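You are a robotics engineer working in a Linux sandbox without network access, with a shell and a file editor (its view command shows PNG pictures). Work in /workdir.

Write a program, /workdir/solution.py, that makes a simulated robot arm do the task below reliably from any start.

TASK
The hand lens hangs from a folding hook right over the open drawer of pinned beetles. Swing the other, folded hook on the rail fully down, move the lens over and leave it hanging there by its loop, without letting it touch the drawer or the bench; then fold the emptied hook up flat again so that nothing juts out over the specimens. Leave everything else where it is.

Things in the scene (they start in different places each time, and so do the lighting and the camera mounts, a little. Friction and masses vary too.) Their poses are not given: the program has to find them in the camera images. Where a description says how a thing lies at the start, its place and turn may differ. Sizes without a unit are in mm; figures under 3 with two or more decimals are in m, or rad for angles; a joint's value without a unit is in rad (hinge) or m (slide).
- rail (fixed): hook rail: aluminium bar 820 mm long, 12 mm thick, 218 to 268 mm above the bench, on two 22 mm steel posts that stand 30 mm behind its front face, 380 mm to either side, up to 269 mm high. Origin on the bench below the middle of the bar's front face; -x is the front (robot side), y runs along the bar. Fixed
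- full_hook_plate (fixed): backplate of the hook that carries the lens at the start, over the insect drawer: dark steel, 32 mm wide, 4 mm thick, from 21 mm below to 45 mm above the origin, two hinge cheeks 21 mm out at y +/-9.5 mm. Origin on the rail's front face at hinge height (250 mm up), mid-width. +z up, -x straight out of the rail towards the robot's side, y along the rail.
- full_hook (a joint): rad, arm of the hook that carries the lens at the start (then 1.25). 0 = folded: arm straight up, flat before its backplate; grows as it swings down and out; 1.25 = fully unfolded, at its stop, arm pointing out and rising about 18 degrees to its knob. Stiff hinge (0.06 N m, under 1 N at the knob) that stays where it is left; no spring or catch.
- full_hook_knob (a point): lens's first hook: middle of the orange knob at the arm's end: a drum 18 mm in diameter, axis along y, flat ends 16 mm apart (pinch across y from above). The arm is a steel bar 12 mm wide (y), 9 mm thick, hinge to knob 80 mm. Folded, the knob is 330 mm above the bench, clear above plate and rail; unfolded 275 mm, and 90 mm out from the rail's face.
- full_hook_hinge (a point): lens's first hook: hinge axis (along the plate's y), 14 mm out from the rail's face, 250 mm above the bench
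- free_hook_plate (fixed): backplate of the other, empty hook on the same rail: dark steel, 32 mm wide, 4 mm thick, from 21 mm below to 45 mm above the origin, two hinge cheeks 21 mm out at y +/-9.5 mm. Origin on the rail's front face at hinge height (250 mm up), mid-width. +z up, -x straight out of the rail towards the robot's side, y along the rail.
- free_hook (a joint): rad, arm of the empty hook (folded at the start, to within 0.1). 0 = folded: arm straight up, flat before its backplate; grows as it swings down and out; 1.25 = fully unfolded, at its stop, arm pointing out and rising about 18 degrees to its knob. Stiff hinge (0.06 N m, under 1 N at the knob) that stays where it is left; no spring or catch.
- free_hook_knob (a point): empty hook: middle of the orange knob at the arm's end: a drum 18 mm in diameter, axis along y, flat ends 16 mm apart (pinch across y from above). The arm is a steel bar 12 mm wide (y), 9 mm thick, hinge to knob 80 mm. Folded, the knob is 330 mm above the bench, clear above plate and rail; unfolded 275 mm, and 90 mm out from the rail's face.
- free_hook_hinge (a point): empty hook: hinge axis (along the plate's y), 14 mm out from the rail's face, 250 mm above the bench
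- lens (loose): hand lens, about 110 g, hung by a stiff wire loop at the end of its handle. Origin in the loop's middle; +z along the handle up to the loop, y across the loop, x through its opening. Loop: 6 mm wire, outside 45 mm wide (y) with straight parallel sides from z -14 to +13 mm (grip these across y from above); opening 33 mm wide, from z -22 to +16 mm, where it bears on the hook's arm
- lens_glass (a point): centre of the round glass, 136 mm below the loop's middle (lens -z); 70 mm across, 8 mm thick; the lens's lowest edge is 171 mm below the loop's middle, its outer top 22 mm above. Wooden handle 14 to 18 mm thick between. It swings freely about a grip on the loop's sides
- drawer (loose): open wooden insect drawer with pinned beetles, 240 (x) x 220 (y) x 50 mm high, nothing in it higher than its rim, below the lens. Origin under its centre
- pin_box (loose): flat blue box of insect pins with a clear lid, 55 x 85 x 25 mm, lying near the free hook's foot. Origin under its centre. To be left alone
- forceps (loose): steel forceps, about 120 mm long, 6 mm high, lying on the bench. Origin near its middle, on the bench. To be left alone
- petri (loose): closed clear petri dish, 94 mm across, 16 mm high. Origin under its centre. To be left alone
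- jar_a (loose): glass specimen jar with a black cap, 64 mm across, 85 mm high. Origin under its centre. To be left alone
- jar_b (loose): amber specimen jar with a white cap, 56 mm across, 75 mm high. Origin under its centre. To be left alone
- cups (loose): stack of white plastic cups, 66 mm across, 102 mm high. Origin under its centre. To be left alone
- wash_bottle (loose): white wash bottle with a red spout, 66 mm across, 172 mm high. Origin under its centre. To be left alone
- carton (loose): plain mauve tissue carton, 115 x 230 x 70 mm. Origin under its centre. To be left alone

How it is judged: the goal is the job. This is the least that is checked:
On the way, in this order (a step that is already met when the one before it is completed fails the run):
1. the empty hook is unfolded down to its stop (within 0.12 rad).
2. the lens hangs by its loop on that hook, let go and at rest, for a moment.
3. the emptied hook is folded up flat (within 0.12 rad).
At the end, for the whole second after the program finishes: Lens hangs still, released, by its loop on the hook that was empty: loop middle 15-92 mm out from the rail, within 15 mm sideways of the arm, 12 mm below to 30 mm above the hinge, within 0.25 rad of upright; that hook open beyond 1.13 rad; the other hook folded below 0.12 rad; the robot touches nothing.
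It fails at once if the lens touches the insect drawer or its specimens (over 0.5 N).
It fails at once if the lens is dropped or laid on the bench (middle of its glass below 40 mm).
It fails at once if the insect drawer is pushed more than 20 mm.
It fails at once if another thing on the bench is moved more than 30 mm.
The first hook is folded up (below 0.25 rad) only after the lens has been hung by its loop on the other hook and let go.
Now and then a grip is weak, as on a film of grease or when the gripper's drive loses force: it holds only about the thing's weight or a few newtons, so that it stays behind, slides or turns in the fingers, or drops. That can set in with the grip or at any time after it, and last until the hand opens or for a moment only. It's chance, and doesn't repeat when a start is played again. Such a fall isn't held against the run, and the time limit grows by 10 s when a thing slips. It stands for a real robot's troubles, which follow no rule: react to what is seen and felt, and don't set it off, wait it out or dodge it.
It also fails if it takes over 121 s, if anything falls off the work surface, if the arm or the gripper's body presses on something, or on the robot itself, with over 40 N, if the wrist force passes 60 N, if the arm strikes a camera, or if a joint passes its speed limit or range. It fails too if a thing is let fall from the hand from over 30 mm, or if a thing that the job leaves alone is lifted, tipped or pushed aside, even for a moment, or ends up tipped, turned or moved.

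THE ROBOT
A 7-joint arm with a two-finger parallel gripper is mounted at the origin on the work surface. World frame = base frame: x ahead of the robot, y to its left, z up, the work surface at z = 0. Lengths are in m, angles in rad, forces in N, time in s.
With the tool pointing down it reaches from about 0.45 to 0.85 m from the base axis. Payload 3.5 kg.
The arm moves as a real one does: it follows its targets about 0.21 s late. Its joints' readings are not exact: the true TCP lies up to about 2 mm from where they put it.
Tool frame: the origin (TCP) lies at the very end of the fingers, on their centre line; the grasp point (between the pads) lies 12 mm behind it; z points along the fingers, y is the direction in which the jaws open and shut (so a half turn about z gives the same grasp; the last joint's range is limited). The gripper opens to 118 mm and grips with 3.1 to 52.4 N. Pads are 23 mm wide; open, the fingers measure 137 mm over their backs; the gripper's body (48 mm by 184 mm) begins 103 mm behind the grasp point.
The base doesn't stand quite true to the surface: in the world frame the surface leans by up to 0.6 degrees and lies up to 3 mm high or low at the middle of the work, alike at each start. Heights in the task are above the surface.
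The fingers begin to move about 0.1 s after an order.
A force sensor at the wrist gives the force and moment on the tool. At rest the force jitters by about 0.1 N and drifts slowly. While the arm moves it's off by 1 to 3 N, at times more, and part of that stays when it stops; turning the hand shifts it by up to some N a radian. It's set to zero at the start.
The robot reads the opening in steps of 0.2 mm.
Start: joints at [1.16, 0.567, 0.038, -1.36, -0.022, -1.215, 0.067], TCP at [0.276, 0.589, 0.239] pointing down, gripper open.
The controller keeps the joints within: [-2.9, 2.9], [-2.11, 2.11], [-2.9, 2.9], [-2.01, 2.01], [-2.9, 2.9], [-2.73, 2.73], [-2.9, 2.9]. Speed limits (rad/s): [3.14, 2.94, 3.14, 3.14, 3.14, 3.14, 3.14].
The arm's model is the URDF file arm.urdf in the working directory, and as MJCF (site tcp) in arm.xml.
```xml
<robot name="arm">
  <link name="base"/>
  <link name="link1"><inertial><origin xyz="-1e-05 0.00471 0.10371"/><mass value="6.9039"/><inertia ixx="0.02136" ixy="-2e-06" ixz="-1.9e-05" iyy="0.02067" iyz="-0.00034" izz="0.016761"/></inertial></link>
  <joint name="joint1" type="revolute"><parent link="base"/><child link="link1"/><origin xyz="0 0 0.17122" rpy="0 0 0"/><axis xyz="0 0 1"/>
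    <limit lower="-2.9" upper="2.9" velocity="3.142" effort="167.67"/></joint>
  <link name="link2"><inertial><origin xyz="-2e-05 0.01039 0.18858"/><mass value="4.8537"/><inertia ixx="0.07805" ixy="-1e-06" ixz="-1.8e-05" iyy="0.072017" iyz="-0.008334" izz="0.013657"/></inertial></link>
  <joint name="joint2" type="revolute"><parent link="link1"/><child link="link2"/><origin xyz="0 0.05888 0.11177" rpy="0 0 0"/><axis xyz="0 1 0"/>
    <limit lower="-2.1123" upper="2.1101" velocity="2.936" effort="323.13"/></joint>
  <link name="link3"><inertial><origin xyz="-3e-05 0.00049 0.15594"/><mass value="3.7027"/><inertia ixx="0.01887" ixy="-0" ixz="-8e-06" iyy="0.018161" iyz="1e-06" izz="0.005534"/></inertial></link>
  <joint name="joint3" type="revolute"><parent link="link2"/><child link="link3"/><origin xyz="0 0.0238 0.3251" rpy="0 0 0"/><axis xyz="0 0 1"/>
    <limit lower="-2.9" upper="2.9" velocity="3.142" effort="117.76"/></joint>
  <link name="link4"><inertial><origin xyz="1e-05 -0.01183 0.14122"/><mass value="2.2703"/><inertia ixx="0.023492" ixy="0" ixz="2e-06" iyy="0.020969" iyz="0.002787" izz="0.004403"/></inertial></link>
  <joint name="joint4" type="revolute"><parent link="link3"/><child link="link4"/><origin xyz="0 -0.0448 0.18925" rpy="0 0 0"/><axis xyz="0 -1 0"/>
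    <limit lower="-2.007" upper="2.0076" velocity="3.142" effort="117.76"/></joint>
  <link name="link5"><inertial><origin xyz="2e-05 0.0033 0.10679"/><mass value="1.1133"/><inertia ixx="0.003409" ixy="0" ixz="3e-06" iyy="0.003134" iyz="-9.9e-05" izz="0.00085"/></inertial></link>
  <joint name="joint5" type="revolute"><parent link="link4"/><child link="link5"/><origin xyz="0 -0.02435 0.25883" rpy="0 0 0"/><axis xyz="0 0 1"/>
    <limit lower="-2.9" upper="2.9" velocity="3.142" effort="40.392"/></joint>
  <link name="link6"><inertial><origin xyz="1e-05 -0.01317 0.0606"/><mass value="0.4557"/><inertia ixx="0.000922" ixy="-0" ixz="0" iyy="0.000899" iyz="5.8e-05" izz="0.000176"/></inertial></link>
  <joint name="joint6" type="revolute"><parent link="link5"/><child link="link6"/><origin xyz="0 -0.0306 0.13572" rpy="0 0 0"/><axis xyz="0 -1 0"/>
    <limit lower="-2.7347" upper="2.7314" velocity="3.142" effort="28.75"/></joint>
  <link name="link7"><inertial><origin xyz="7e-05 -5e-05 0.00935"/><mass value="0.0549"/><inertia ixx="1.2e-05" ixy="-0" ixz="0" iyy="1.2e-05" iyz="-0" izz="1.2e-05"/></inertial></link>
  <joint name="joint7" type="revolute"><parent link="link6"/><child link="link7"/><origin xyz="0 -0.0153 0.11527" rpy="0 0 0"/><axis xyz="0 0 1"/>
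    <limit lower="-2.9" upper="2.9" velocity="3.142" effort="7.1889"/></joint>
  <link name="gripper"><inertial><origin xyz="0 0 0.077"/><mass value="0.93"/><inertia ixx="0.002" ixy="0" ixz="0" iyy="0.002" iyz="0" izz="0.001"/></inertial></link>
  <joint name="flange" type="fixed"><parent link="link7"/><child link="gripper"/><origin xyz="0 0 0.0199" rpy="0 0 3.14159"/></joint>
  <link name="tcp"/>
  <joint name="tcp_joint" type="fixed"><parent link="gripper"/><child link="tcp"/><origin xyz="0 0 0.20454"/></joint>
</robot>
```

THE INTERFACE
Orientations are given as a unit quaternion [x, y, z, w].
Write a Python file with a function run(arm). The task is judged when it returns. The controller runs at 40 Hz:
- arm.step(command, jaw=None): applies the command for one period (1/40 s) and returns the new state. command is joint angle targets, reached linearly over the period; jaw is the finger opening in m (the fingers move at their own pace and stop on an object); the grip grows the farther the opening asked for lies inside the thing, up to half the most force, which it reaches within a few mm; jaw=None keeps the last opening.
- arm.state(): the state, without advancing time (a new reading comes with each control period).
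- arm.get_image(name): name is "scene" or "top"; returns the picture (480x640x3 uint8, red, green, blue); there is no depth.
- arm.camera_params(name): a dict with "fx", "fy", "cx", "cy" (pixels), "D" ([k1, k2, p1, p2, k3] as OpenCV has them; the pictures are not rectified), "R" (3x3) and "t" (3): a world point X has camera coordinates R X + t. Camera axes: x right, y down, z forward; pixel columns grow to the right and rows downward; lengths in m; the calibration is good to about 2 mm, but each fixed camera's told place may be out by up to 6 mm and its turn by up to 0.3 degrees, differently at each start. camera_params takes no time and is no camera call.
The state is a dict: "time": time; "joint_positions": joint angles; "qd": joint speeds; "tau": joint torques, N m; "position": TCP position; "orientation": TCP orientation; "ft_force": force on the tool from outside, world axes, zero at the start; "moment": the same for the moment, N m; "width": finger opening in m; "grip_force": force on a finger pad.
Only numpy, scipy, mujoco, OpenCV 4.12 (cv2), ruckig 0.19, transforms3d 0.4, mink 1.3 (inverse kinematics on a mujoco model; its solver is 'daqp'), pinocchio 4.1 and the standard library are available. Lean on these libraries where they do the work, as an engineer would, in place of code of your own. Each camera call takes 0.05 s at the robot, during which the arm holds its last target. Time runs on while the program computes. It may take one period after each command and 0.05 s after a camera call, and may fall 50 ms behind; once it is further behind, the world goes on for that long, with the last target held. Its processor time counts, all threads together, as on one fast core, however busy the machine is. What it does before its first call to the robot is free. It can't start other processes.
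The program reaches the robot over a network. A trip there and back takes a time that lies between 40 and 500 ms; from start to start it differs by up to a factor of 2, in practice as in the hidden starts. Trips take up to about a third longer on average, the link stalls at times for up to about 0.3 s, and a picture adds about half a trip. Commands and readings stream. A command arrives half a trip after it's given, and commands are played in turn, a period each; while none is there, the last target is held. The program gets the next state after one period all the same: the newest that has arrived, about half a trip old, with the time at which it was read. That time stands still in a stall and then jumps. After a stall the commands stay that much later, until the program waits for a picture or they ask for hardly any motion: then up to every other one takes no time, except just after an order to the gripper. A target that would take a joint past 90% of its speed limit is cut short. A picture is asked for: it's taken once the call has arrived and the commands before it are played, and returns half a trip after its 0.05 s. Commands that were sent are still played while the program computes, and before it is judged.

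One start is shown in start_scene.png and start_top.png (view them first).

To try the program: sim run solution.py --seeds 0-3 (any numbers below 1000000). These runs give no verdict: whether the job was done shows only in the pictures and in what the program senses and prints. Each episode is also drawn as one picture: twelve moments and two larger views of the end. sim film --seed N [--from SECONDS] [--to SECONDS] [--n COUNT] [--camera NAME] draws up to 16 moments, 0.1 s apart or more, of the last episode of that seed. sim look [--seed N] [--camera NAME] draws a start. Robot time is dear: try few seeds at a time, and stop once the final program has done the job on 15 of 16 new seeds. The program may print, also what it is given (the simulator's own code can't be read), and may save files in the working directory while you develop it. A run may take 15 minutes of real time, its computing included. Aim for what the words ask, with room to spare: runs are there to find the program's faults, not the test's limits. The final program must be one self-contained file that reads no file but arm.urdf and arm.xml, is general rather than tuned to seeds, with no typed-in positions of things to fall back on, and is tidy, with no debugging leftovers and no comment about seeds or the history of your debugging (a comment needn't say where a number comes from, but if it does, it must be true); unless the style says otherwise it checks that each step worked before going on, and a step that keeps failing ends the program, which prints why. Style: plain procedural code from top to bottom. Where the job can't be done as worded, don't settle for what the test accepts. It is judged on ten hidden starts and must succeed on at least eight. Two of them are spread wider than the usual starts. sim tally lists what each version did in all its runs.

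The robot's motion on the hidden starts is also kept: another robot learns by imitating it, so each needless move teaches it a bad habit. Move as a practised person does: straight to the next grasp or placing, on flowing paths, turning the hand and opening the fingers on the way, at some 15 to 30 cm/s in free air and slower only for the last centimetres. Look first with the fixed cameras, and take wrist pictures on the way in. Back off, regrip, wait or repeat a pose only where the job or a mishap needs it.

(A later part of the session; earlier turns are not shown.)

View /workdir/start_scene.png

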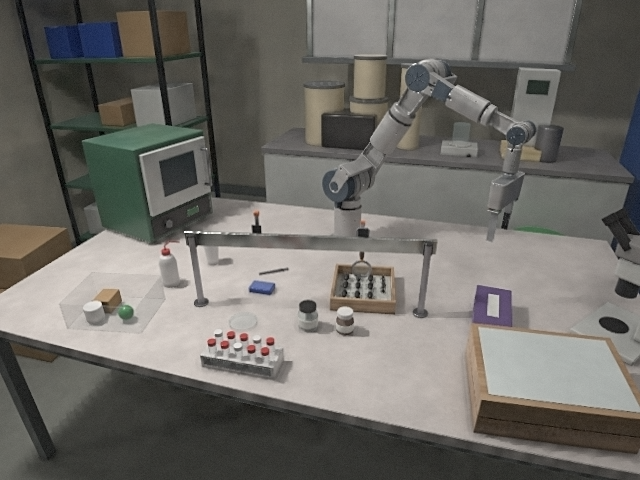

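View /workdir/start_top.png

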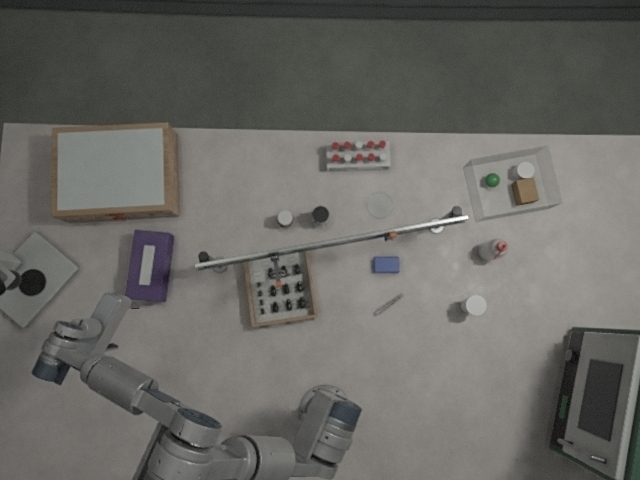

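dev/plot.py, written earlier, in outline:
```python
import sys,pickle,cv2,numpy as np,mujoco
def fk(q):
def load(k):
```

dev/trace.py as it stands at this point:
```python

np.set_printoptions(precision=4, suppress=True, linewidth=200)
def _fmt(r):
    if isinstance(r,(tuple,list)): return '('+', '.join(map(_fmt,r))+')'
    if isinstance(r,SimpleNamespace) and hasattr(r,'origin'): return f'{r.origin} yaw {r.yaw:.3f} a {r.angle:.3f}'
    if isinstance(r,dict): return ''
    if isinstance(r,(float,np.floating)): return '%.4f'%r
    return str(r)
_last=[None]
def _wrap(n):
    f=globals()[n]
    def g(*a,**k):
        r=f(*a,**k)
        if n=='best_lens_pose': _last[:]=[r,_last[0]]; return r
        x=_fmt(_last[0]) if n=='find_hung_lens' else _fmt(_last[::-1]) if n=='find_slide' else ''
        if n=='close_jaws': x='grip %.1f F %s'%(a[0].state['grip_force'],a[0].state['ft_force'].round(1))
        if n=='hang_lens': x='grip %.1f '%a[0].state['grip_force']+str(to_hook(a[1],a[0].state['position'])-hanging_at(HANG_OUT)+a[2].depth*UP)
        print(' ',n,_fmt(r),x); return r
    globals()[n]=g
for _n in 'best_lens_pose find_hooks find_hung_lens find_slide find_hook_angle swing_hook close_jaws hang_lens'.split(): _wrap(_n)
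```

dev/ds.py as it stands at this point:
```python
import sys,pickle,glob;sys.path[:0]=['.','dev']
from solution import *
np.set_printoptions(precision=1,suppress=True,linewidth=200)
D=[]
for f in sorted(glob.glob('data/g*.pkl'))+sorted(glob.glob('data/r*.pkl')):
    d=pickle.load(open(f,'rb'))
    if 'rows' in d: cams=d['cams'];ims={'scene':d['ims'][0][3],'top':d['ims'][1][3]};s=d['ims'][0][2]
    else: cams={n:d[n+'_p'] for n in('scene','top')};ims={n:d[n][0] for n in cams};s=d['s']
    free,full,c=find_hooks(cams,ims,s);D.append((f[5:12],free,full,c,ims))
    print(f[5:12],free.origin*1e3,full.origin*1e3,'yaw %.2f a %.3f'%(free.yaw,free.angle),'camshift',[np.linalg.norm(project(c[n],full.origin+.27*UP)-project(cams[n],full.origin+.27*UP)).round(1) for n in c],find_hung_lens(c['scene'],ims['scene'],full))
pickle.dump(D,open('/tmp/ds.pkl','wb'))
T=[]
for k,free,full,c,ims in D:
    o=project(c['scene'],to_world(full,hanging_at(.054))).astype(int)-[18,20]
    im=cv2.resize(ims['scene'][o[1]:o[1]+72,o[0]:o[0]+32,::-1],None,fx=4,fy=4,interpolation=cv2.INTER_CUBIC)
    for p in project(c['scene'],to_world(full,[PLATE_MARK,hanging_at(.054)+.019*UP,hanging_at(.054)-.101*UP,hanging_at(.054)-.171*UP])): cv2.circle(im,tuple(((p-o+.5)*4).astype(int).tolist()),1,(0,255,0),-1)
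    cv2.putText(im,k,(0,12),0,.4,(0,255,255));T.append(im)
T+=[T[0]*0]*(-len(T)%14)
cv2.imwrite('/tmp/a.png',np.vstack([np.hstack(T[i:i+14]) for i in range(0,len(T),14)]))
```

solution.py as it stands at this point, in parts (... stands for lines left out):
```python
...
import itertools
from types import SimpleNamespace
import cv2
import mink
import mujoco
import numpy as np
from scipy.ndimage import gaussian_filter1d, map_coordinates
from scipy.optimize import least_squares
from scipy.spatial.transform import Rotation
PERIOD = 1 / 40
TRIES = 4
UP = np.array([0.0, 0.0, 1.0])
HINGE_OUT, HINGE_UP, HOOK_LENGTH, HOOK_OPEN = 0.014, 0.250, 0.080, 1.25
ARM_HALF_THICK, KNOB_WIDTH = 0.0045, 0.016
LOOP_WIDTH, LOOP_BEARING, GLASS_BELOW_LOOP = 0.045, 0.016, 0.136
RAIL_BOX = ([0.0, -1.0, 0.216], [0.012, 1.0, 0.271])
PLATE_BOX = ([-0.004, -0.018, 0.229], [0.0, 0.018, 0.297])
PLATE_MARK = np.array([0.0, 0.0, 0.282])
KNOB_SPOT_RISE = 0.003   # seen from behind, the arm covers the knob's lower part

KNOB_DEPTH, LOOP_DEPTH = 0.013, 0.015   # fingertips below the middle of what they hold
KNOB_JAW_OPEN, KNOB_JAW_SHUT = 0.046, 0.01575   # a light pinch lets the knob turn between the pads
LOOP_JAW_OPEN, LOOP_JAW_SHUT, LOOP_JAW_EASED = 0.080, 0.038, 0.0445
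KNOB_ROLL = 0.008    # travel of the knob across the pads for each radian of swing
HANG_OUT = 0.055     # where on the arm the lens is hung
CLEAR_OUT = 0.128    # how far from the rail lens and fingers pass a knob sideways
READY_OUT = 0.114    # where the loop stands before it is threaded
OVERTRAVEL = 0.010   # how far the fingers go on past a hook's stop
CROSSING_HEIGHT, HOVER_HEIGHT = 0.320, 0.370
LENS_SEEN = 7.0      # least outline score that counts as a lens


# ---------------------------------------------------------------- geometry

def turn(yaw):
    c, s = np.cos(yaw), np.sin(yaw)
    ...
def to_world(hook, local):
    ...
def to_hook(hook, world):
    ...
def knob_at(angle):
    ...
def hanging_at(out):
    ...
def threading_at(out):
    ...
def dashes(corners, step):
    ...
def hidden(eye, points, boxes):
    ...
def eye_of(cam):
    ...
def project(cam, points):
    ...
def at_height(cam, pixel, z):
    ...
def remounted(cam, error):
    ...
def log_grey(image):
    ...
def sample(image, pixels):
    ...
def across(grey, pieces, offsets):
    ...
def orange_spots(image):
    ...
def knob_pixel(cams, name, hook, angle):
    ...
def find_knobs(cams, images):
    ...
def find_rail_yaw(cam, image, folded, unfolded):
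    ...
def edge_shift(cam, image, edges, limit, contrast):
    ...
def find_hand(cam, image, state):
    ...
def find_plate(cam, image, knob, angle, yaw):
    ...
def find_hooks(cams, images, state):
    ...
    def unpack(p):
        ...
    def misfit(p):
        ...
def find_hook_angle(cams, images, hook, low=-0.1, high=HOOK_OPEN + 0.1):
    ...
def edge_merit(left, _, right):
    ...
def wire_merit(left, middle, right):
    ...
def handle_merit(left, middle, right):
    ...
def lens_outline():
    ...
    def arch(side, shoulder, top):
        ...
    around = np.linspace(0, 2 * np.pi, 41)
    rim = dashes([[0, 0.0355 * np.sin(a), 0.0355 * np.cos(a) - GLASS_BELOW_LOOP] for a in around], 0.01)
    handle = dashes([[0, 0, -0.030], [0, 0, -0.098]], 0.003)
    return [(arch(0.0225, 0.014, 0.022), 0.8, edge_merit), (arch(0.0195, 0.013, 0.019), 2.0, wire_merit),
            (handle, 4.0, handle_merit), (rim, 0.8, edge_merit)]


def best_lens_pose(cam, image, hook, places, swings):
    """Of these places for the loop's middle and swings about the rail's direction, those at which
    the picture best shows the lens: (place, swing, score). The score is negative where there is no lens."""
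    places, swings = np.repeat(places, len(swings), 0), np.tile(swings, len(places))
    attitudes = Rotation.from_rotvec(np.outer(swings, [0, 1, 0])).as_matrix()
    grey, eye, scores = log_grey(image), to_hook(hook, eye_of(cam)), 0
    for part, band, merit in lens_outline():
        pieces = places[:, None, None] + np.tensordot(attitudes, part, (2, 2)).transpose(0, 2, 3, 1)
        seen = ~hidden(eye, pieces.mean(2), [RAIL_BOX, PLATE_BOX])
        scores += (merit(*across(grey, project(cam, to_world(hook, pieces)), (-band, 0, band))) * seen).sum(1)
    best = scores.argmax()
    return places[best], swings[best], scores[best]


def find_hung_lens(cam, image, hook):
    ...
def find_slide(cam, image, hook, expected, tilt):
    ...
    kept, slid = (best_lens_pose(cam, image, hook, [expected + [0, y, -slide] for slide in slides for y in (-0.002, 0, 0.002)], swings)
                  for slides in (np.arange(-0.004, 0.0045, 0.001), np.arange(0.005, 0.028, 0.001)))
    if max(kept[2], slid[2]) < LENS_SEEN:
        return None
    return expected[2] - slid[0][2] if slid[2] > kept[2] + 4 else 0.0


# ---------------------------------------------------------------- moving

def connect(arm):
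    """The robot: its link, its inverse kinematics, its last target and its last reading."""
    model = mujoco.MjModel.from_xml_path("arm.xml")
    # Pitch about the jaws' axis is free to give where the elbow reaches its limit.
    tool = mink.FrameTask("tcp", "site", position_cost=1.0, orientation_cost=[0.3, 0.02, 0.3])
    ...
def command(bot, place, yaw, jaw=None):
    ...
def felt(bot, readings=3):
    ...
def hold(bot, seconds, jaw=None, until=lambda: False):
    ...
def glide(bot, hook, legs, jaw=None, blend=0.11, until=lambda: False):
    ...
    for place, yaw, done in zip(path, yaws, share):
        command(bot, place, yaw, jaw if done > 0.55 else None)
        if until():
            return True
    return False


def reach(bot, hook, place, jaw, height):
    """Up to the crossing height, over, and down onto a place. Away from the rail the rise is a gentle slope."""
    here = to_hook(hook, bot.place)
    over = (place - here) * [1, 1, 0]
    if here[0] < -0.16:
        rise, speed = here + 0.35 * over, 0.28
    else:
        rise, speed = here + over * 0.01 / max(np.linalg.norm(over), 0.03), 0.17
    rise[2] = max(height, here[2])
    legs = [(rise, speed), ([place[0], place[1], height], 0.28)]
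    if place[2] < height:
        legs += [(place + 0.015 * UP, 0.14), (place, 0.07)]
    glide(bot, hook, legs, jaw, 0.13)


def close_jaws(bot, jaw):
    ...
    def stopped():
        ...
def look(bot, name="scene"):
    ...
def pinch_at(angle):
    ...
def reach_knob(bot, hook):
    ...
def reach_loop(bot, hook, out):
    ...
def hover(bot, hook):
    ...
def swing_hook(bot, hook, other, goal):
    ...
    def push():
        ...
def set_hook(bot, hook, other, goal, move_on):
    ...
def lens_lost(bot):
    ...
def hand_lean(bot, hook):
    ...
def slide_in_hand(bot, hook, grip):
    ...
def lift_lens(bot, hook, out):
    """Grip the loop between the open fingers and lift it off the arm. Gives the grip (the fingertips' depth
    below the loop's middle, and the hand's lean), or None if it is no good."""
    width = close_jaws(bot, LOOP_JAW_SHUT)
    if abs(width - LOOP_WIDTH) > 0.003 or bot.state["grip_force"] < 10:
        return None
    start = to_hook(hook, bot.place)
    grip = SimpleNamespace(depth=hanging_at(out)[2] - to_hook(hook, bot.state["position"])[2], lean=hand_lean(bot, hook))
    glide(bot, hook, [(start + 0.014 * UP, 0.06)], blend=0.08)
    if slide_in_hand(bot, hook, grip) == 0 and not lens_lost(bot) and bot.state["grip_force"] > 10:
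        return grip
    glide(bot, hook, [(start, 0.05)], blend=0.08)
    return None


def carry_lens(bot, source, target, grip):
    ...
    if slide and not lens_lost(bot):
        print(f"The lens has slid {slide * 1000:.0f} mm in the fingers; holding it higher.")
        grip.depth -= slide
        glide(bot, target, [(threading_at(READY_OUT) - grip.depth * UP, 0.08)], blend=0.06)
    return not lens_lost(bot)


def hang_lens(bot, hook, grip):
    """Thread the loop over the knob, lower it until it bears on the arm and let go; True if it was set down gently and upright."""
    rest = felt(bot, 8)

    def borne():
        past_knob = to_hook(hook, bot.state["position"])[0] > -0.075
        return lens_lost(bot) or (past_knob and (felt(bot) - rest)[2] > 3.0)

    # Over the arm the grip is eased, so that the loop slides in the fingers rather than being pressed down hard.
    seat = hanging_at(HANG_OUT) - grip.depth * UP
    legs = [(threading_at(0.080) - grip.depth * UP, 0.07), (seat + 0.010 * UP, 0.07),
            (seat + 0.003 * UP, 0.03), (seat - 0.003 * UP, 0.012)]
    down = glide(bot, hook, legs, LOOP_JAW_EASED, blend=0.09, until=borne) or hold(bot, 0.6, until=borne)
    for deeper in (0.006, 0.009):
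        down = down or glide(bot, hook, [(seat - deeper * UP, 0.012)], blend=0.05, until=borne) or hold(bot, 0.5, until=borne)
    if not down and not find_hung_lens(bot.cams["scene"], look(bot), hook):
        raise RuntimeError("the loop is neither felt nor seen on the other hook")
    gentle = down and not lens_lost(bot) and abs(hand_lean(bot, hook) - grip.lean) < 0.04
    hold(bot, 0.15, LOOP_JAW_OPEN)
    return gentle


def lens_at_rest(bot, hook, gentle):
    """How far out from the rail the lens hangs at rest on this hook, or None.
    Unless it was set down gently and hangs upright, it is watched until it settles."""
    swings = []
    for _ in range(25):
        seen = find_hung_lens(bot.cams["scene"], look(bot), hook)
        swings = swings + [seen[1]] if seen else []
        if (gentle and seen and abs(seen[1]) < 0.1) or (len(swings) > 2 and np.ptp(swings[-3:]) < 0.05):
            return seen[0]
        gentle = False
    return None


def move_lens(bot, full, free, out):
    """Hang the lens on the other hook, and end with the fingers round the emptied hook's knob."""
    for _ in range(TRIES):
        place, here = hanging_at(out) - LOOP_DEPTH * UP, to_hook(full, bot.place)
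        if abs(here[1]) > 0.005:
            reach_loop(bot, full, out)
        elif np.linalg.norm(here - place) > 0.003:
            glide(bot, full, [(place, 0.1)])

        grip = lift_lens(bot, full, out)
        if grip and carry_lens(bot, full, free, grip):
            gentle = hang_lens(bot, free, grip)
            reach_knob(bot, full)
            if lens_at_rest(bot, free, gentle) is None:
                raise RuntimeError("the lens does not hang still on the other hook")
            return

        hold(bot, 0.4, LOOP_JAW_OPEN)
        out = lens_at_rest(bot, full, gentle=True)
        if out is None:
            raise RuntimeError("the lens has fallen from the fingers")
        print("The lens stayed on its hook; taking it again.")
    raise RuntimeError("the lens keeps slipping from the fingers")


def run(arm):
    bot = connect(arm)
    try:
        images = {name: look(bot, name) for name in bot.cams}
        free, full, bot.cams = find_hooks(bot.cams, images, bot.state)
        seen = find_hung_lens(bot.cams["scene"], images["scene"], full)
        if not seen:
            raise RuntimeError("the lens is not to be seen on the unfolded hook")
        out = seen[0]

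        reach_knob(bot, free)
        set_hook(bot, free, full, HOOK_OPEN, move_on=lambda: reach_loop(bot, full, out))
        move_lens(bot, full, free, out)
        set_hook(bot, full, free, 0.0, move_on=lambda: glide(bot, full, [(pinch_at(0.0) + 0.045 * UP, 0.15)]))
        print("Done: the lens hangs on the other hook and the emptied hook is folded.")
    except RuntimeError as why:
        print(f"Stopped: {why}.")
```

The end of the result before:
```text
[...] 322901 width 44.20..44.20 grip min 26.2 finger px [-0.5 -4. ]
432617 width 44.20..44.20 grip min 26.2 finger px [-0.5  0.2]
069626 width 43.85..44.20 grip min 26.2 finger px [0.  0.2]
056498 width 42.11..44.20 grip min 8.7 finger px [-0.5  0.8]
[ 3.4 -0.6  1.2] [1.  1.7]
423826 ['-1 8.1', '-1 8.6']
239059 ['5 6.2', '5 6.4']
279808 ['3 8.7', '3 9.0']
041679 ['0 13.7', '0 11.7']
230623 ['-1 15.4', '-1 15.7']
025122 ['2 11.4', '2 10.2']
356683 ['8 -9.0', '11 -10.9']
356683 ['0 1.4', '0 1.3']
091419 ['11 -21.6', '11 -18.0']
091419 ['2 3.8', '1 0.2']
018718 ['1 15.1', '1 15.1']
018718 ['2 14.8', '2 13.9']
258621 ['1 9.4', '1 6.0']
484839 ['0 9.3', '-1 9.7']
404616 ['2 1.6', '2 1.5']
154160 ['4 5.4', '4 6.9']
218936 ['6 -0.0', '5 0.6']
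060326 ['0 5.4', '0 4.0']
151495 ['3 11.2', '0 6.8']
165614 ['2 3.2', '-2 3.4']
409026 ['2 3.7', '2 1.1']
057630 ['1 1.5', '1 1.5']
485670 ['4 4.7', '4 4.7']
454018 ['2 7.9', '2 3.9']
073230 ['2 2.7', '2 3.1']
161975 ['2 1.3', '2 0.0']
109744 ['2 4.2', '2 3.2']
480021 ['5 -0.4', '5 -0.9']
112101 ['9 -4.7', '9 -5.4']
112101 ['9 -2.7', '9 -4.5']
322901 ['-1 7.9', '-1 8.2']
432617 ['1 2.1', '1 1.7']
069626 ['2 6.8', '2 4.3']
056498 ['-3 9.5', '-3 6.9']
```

```bash
cd /workdir; cat > dev/v13.py <<'E'
import sys,pickle,glob,os;sys.path[:0]=['.','dev']
from solution import *
np.set_printoptions(precision=2,suppress=True,linewidth=200)
C=pickle.load(open('/tmp/c.pkl','rb'))
rim=lambda r:dashes([[0, r*np.sin(a), r*np.cos(a)-GLASS_BELOW_LOOP] for a in np.linspace(0,2*np.pi,61)],.01)
lines=np.concatenate([rim(.033),lens_outline()[1][0][4:-4]]+[dashes([[0,-.007,z],[0,.007,z]],.003) for z in(-.09,-.096)])
def prof(c,g,h,P,off):
    return np.diff(np.array(across(g,project(c,to_world(h,np.array(P)[:,None,None]+lines)),off)),axis=0).transpose(1,0,2)
for k,c,im,im0,h,p,st0 in C:
    if st0['width']<.06: continue
    p0=to_hook(h,st0['position'])*[1,0,1]+.015*UP;rise=p[2]-p0[2];o=[]
    ok=~hidden(to_hook(h,eye_of(c)),lines.mean(1)+p,[RAIL_BOX])&~hidden(to_hook(h,eye_of(c)),lines.mean(1)+p0,[RAIL_BOX])
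    for off,cl in(((-2,-1,0,1,2),.15),((-2,-1,0,1,2),.4),((-1.5,0,1.5),.25)):
        A=prof(c,log_grey(im0),h,[p0],off)[0][:,ok].clip(-cl,cl);rs=np.arange(-.002,.0161,.001);ys=np.arange(-.004,.0041,.001)
        B=prof(c,log_grey(im),h,[p0+[0,y,r] for r in rs for y in ys],off)[:,:,ok].clip(-cl,cl)
        S=((A*B).sum((1,2))/np.sqrt((A*A).sum()*(B*B).sum((1,2)))).reshape(len(rs),-1).max(1)
        o.append('%2d %5.2f'%(rs[S.argmax()]*1e3,S[rs>.0065].max()-S[rs<.0045].max()))
    print(k,'%.1f'%(rise*1e3),o)
E
python dev/v13.py
```

```text
423826 11.3 ['11  0.10', '11  0.11', '10  0.04']
239059 10.6 [' 7  0.09', ' 7  0.10', ' 7  0.08']
279808 12.2 ['12  0.14', '11  0.19', '13  0.13']
041679 12.2 ['11  0.23', '11  0.19', '12  0.27']
230623 12.2 ['11  0.28', '11  0.28', '12  0.31']
025122 11.8 ['-2 -0.05', '-2 -0.05', '-2 -0.04']
356683 12.1 [' 0 -0.47', ' 0 -0.50', ' 1 -0.41']
356683 12.9 ['-1 -0.06', '-1 -0.20', '-2 -0.14']
091419 11.7 [' 0 -0.59', ' 0 -0.73', '-1 -0.57']
091419 12.6 ['11  0.21', '11  0.24', '12  0.23']
018718 12.0 ['11  0.28', '11  0.32', '11  0.32']
018718 -12.8 ['16  0.02', '16  0.13', ' 3 -0.02']
258621 12.0 ['11  0.18', '11  0.13', '12  0.17']
484839 12.2 ['13  0.26', '13  0.25', '12  0.23']
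404616 11.9 [' 0 -0.23', ' 0 -0.25', ' 1 -0.18']
154160 12.2 ['11  0.14', '-2 -0.05', '11  0.03']
218936 12.2 ['11  0.00', '-2 -0.09', ' 8  0.05']
060326 12.2 ['13  0.40', '13  0.27', '14  0.31']
151495 12.6 ['12  0.28', '12  0.20', '11  0.25']
165614 11.9 ['10  0.19', '10  0.03', '10  0.17']
409026 12.3 ['13  0.23', '14  0.01', '15  0.16']
057630 11.9 ['12  0.43', '12  0.38', '11  0.38']
485670 12.1 ['11  0.36', '10  0.32', '10  0.30']
454018 12.3 ['10  0.19', '12  0.21', '12  0.19']
073230 12.1 ['11  0.43', '11  0.35', '11  0.43']
161975 12.5 ['11  0.05', '12  0.01', '-2 -0.00']
109744 12.2 ['12  0.30', '12  0.13', '12  0.19']
480021 12.2 [' 7  0.09', ' 8  0.09', ' 8  0.09']
112101 11.8 ['11  0.14', '11  0.11', '11  0.13']
112101 12.8 ['12  0.18', '12  0.05', '12  0.11']
322901 11.6 ['13  0.35', '12  0.15', '13  0.33']
432617 12.3 ['11  0.36', '12  0.33', '12  0.26']
069626 11.7 ['11  0.49', '10  0.49', '11  0.56']
056498 12.1 ['11  0.33', '11  0.36', '11  0.30']
```

```bash
cd /workdir; cp solution.py dev/sol_v1.py; python - <<'E'
s=open('solution.py').read()
def rep(a,b):
    global s
    assert s.count(a)==1,a
    s=s.replace(a,b)
def cut(a,b,new):
    global s
    i=s.index(a);j=s.index(b);s=s[:i]+new+s[j:]
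rep('TRIES = 4','TRIES = 5')
rep('LOOP_JAW_OPEN, LOOP_JAW_SHUT, LOOP_JAW_EASED = 0.080, 0.038, 0.0445','LOOP_JAW_OPEN, LOOP_JAW_SHUT = 0.080, 0.038')
rep('LENS_SEEN = 7.0 ','''ANY_TWIST = np.linspace(-1, 1, 11)   # how a loop that has slipped may stand on the arm, about the vertical
LENS_SEEN = 7.0 ''')
cut('def best_lens_pose','# ---------------------------------------------------------------- moving','''def best_lens_pose(cam, image, hook, places, swings=(0.0,), twists=(0.0,)):
    """Of these places for the loop's middle, swings about the rail's direction and twists about the vertical,
    those at which the picture best shows the lens, with a score that is negative where there is no lens."""
    poses = np.array([[*place, twist, swing] for place in places for twist in twists for swing in swings])
    attitudes = Rotation.from_euler("zy", poses[:, 3:]).as_matrix()
    grey, eye, scores = log_grey(image), to_hook(hook, eye_of(cam)), 0
    for part, band, merit in lens_outline():
        pieces = poses[:, None, None, :3] + np.tensordot(attitudes, part, (2, 2)).transpose(0, 2, 3, 1)
        seen = ~hidden(eye, pieces.mean(2), [RAIL_BOX, PLATE_BOX])
        scores += (merit(*across(grey, project(cam, to_world(hook, pieces)), (-band, 0, band))) * seen).sum(1)
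    x, y, z, twist, swing = poses[scores.argmax()]
    return SimpleNamespace(out=-x, aside=y, height=z, twist=twist, swing=swing, score=scores.max())


def find_hung_lens(cam, image, hook, twists=(0.0,)):
    """How a lens hangs on this hook, or None."""
    places = [hanging_at(out) + [0, y, 0] for out in np.arange(0.020, 0.086, 0.002) for y in np.arange(-0.008, 0.009, 0.002)]
    rough = best_lens_pose(cam, image, hook, places, twists=twists)
    places = [hanging_at(rough.out + x) + [0, rough.aside + y, 0] for x, y in itertools.product((-0.001, 0, 0.001), repeat=2)]
    lens = best_lens_pose(cam, image, hook, places, np.linspace(-0.2, 0.2, 11), [rough.twist])
    return lens if lens.score > LENS_SEEN else None


def find_slide(cam, image, hook, expected, tilt):
    """How far the held lens has plainly slid below its expected place (0 if it has not), or None if it is not there."""
    swings = np.linspace(0, tilt, 1 + round(abs(tilt) / 0.05))
    kept, slid = (best_lens_pose(cam, image, hook, [expected + [0, y, -slide] for slide in slides for y in (-0.002, 0, 0.002)], swings)
                  for slides in (np.arange(-0.004, 0.0045, 0.001), np.arange(0.005, 0.028, 0.001)))
    if max(kept.score, slid.score) < LENS_SEEN:
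        return None
    return expected[2] - slid.height if slid.score > kept.score + 6 else 0.0


def glass_moved(cam, before, after, hook):
    """Whether two pictures differ where the glass of a lens on this hook would be."""
    x, y = project(cam, to_world(hook, hanging_at(HANG_OUT) - GLASS_BELOW_LOOP * UP)).astype(int)
    change = cv2.GaussianBlur((log_grey(after) - log_grey(before))[y - 20:y + 20, x - 20:x + 20], (0, 0), 0.7)
    return np.percentile(np.abs(change - np.median(change)), 99) > 0.06


''')
cut('def glide','def reach(','''def glide(bot, hook, legs, jaw=None, jaw_at=0.42, twist=0.0, blend=0.11, until=lambda: False):
    """Flow through (place in the hook's frame, speed) legs, corners rounded over about `blend` seconds.
    On the way the hand turns to stand `twist` from square to the rail, and the jaws are set at the share `jaw_at` of it.
    Breaks off and gives True as soon as `until` is met."""
    points = np.array([bot.place] + [to_world(hook, place) for place, _ in legs])
    times = np.cumsum([0, *(np.linalg.norm(np.diff(points, axis=0), axis=1) / [speed for _, speed in legs])])
    yaw_change = hook.yaw + twist - bot.yaw
    times[-1] = max(times[-1], abs(yaw_change) / TURN_RATE)
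    ticks = np.arange(-2 * blend, times[-1] + 2 * blend + PERIOD, PERIOD)
    path = np.stack([np.interp(ticks, times, axis) for axis in points.T], 1)
    path = gaussian_filter1d(path, blend / PERIOD, axis=0, mode="nearest", truncate=2.0)
    shares = np.linspace(0, 1, len(path))
    turned = np.minimum(1.3 * shares, 1)
    yaws = bot.yaw + yaw_change * turned ** 2 * (3 - 2 * turned)
    for place, yaw, share in zip(path, yaws, shares):
        command(bot, place, yaw, jaw if share > jaw_at else None)
        if until():
            return True
    return False


''')
rep('glide(bot, hook, legs, jaw, 0.13)','glide(bot, hook, legs, jaw, blend=0.13)')
rep('TRIES = 5\n','TRIES = 5\nTURN_RATE = 0.8\n')
rep('if abs(width - LOOP_WIDTH) > 0.003 or bot.state["grip_force"] < 10:','if lens_lost(bot) or width > LOOP_WIDTH + 0.003 or bot.state["grip_force"] < 10:')
rep('''    """Grip the loop between the open fingers and lift it off the arm. Gives the grip (the fingertips' depth
    below the loop's middle, and the hand's lean), or None if it is no good."""''','''    """Grip the loop between the open fingers and lift it off the arm, square to the rail. Gives the grip
    (the fingertips' depth below the loop's middle, and the hand's lean), or None if it is no good."""''')
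cut('def hang_lens','def run(','''def hang_lens(bot, hook, grip):
    """Thread the loop over the knob, lower it until it bears on the arm and let go; True if it was set down gently and upright."""
    rest = felt(bot, 8)

    def let_go():
        return lens_lost(bot) or bot.state["grip_force"] < 0.3

    def borne():
        past_knob = to_hook(hook, bot.state["position"])[0] > -0.075
        return lens_lost(bot) or (past_knob and (let_go() or (felt(bot) - rest)[2] > 3.0))

    # Just above the arm the grip is eased, so that the loop slides in the fingers rather than being pressed down hard.
    eased = min(bot.state["width"] + 0.00025, LOOP_WIDTH - 0.0005)
    seat = hanging_at(HANG_OUT) - grip.depth * UP
    legs = [(threading_at(0.080) - grip.depth * UP, 0.07), (seat + 0.010 * UP, 0.07),
            (seat + 0.003 * UP, 0.03), (seat - 0.003 * UP, 0.012)]
    down = glide(bot, hook, legs, eased, jaw_at=0.6, blend=0.09, until=borne) or hold(bot, 0.6, until=borne)
    for deeper in (0.006, 0.009):
        down = down or glide(bot, hook, [(seat - deeper * UP, 0.012)], blend=0.05, until=borne) or hold(bot, 0.5, until=borne)
    if not down and not find_hung_lens(bot.cams["scene"], look(bot), hook, ANY_TWIST):
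        raise RuntimeError("the loop is neither felt nor seen on the other hook")
    gentle = down and not let_go() and abs(hand_lean(bot, hook) - grip.lean) < 0.04
    hold(bot, 0.15, LOOP_JAW_OPEN)
    return gentle


def lens_at_rest(bot, hook, gentle=False):
    """How the lens hangs at rest on this hook, or None if it is not there.
    Unless it was set down gently and is seen upright, it is watched until it has settled."""
    cam, image = bot.cams["scene"], look(bot)
    lens = find_hung_lens(cam, image, hook) if gentle else None
    if lens and abs(lens.swing) < 0.1:
        return lens
    still, deadline = 0, bot.state["time"] + 20
    while still < 2:
        if bot.state["time"] > deadline:
            raise RuntimeError("the lens does not come to rest")
        before, image = image, look(bot)
        still = 0 if glass_moved(cam, before, image, hook) else still + 1
    return find_hung_lens(cam, image, hook, ANY_TWIST)


def face_loop(bot, hook, lens):
    """Bring the open fingers round the loop, turned with it as far as the arm and the rail leave room for them."""
    place, here = hanging_at(lens.out) - LOOP_DEPTH * UP, to_hook(hook, bot.place)
    room = np.arcsin(np.clip((lens.out - 0.020) / (LOOP_JAW_OPEN / 2 + 0.010), 0, 0.64))
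    twist = np.clip(lens.twist, -room, room) if abs(lens.twist) > 0.25 else 0.0
    if abs(here[1]) > 0.005:
        reach_loop(bot, hook, lens.out)
    if np.linalg.norm(to_hook(hook, bot.place) - place) > 0.002 or abs(hook.yaw + twist - bot.yaw) > 0.05:
        glide(bot, hook, [(place, 0.1)], twist=twist)


def move_lens(bot, full, free, lens):
    """Hang the lens on the other hook, and end with the fingers round the emptied hook's knob."""
    for _ in range(TRIES):
        face_loop(bot, full, lens)
        grip = lift_lens(bot, full, lens.out)
        if grip and carry_lens(bot, full, free, grip):
            gentle = hang_lens(bot, free, grip)
            reach_knob(bot, full)
            if not lens_at_rest(bot, free, gentle):
                raise RuntimeError("the lens does not hang on the other hook")
            return
        hold(bot, 0.4, LOOP_JAW_OPEN)
        lens = lens_at_rest(bot, full)
        if not lens:
            raise RuntimeError("the lens has fallen from the fingers")
        print("The lens stayed on its hook; taking it again.")
    raise RuntimeError("the lens keeps slipping from the fingers")


''')
rep('''        seen = find_hung_lens(bot.cams["scene"], images["scene"], full)
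        if not seen:''','''        lens = find_hung_lens(bot.cams["scene"], images["scene"], full)
        if not lens:''')
rep('        out = seen[0]\n','')
rep('lambda: reach_loop(bot, full, out))','lambda: reach_loop(bot, full, lens.out))')
rep('move_lens(bot, full, free, out)\n','move_lens(bot, full, free, lens)\n')
open('solution.py','w').write(s)
t=open('dev/trace.py').read().replace("    if isinstance(r,dict)","    if isinstance(r,SimpleNamespace): return ' '.join('%s %.3f'%(k[:3],v) for k,v in vars(r).items())\n    if isinstance(r,dict)").replace("x=_fmt(_last[0]) if n=='find_hung_lens' else _fmt(_last[::-1]) if n=='find_slide' else ''","x='%.1f %.1f'%(_last[1].score,_last[0].score) if n=='find_slide' else ''").replace('close_jaws hang_lens','close_jaws hang_lens glass_moved')
open('dev/trace.py','w').write(t)
E
cat > dev/v14.py <<'E'
import sys,pickle,glob,os,time;sys.path[:0]=['.','dev']
from solution import *
from plot import load
def mv(cam,a,b,hook):
    x, y = project(cam, to_world(hook, hanging_at(HANG_OUT) - GLASS_BELOW_LOOP * UP)).astype(int)
    ch = cv2.GaussianBlur((log_grey(a) - log_grey(b))[y - 20:y + 20, x - 20:x + 20], (0, 0), 0.7);return round(float(np.percentile(np.abs(ch - np.median(ch)), 99)),3)
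for k,h,js in(('480021',1,range(4,17)),('218936',0,range(5,8)),('069626',0,range(6,9)),('056498',0,range(6,9)),('179701',0,range(16,20))):
    d=load(k);I=d['ims'];R=find_hooks(d['cams'],{'scene':I[0][3],'top':I[1][3]},I[0][2]);c=R[2]['scene'];h=R[h]
    print(k,[mv(c,I[j][3],I[j+1][3],h) for j in js[:-1]],'1px:',mv(c,I[js[0]][3],np.roll(I[js[1]][3],1,0),h))
    for j in js[:3]: t=time.process_time();l=find_hung_lens(c,I[j][3],h,ANY_TWIST);print('  ',{a:round(float(b),3) for a,b in vars(l).items()},round(time.process_time()-t,2))
D=pickle.load(open('/tmp/ds.pkl','rb'))
R=[find_hung_lens(c['scene'],ims['scene'],full,ANY_TWIST) for k,free,full,c,ims in D];print(np.sort([l.twist for l in R]).round(1),np.sort([l.out for l in R]).round(3))
print([find_hung_lens(c['scene'],ims['scene'],free,ANY_TWIST) for k,free,full,c,ims in D].count(None))
E
python dev/v14.py
```

```text
480021 [0.081, 0.124, 0.035, 0.026, 0.029, 0.028, 0.036, 0.039, 0.037, 0.053, 0.054, 0.084] 1px: 0.309
   {'out': 0.046, 'aside': -0.006, 'height': 0.249, 'twist': -0.8, 'swing': 0.0, 'score': 35.941} 1.83
   {'out': 0.049, 'aside': -0.008, 'height': 0.25, 'twist': -1.0, 'swing': 0.0, 'score': 33.354} 1.92
   {'out': 0.047, 'aside': -0.007, 'height': 0.25, 'twist': -1.0, 'swing': 0.0, 'score': 33.264} 1.38
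218936 [0.082, 0.014] 1px: 0.212
   {'out': 0.055, 'aside': 0.005, 'height': 0.252, 'twist': -0.4, 'swing': 0.0, 'score': 26.666} 1.51
   {'out': 0.054, 'aside': 0.006, 'height': 0.252, 'twist': -0.4, 'swing': 0.0, 'score': 22.395} 1.36
   {'out': 0.054, 'aside': 0.006, 'height': 0.252, 'twist': -0.4, 'swing': 0.0, 'score': 22.916} 1.35
069626 [0.017, 0.014] 1px: 0.201
   {'out': 0.049, 'aside': 0.003, 'height': 0.25, 'twist': 0.0, 'swing': 0.08, 'score': 29.468} 1.44
   {'out': 0.047, 'aside': 0.0, 'height': 0.25, 'twist': 0.6, 'swing': 0.08, 'score': 29.482} 1.44
   {'out': 0.049, 'aside': 0.003, 'height': 0.25, 'twist': 0.0, 'swing': 0.08, 'score': 29.482} 1.36
056498 [0.022, 0.019] 1px: 0.191
   {'out': 0.075, 'aside': 0.0, 'height': 0.259, 'twist': 0.0, 'swing': 0.0, 'score': 30.217} 1.35
   {'out': 0.073, 'aside': 0.0, 'height': 0.258, 'twist': 0.0, 'swing': 0.04, 'score': 31.581} 1.37
   {'out': 0.075, 'aside': 0.0, 'height': 0.259, 'twist': 0.0, 'swing': 0.0, 'score': 29.996} 1.38
179701 [0.013, 0.013, 0.014] 1px: 0.211
   {'out': 0.05, 'aside': 0.0, 'height': 0.251, 'twist': 0.0, 'swing': 0.0, 'score': 42.063} 1.33
   {'out': 0.05, 'aside': 0.0, 'height': 0.251, 'twist': 0.0, 'swing': 0.0, 'score': 41.53} 1.34
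   {'out': 0.051, 'aside': -0.001, 'height': 0.251, 'twist': 0.0, 'swing': 0.0, 'score': 41.809} 1.35
[-0.6 -0.4 -0.2 -0.2  0.   0.   0.   0.   0.   0.   0.   0.   0.   0.
  0.   0.   0.   0.   0.   0.   0.   0.   0.   0.   0.   0.   0.   0.
  0.   0.2  0.2  0.2  0.2  0.2  0.2  0.2  0.2  0.2  0.2  0.2  0.4  0.6] [0.049 0.05  0.05  0.05  0.051 0.051 0.051 0.051 0.051 0.052 0.052 0.053
 0.053 0.053 0.053 0.053 0.053 0.053 0.053 0.054 0.054 0.054 0.054 0.054
 0.054 0.054 0.054 0.054 0.054 0.054 0.054 0.054 0.055 0.055 0.055 0.055
 0.056 0.056 0.056 0.056 0.057 0.057]
40
```

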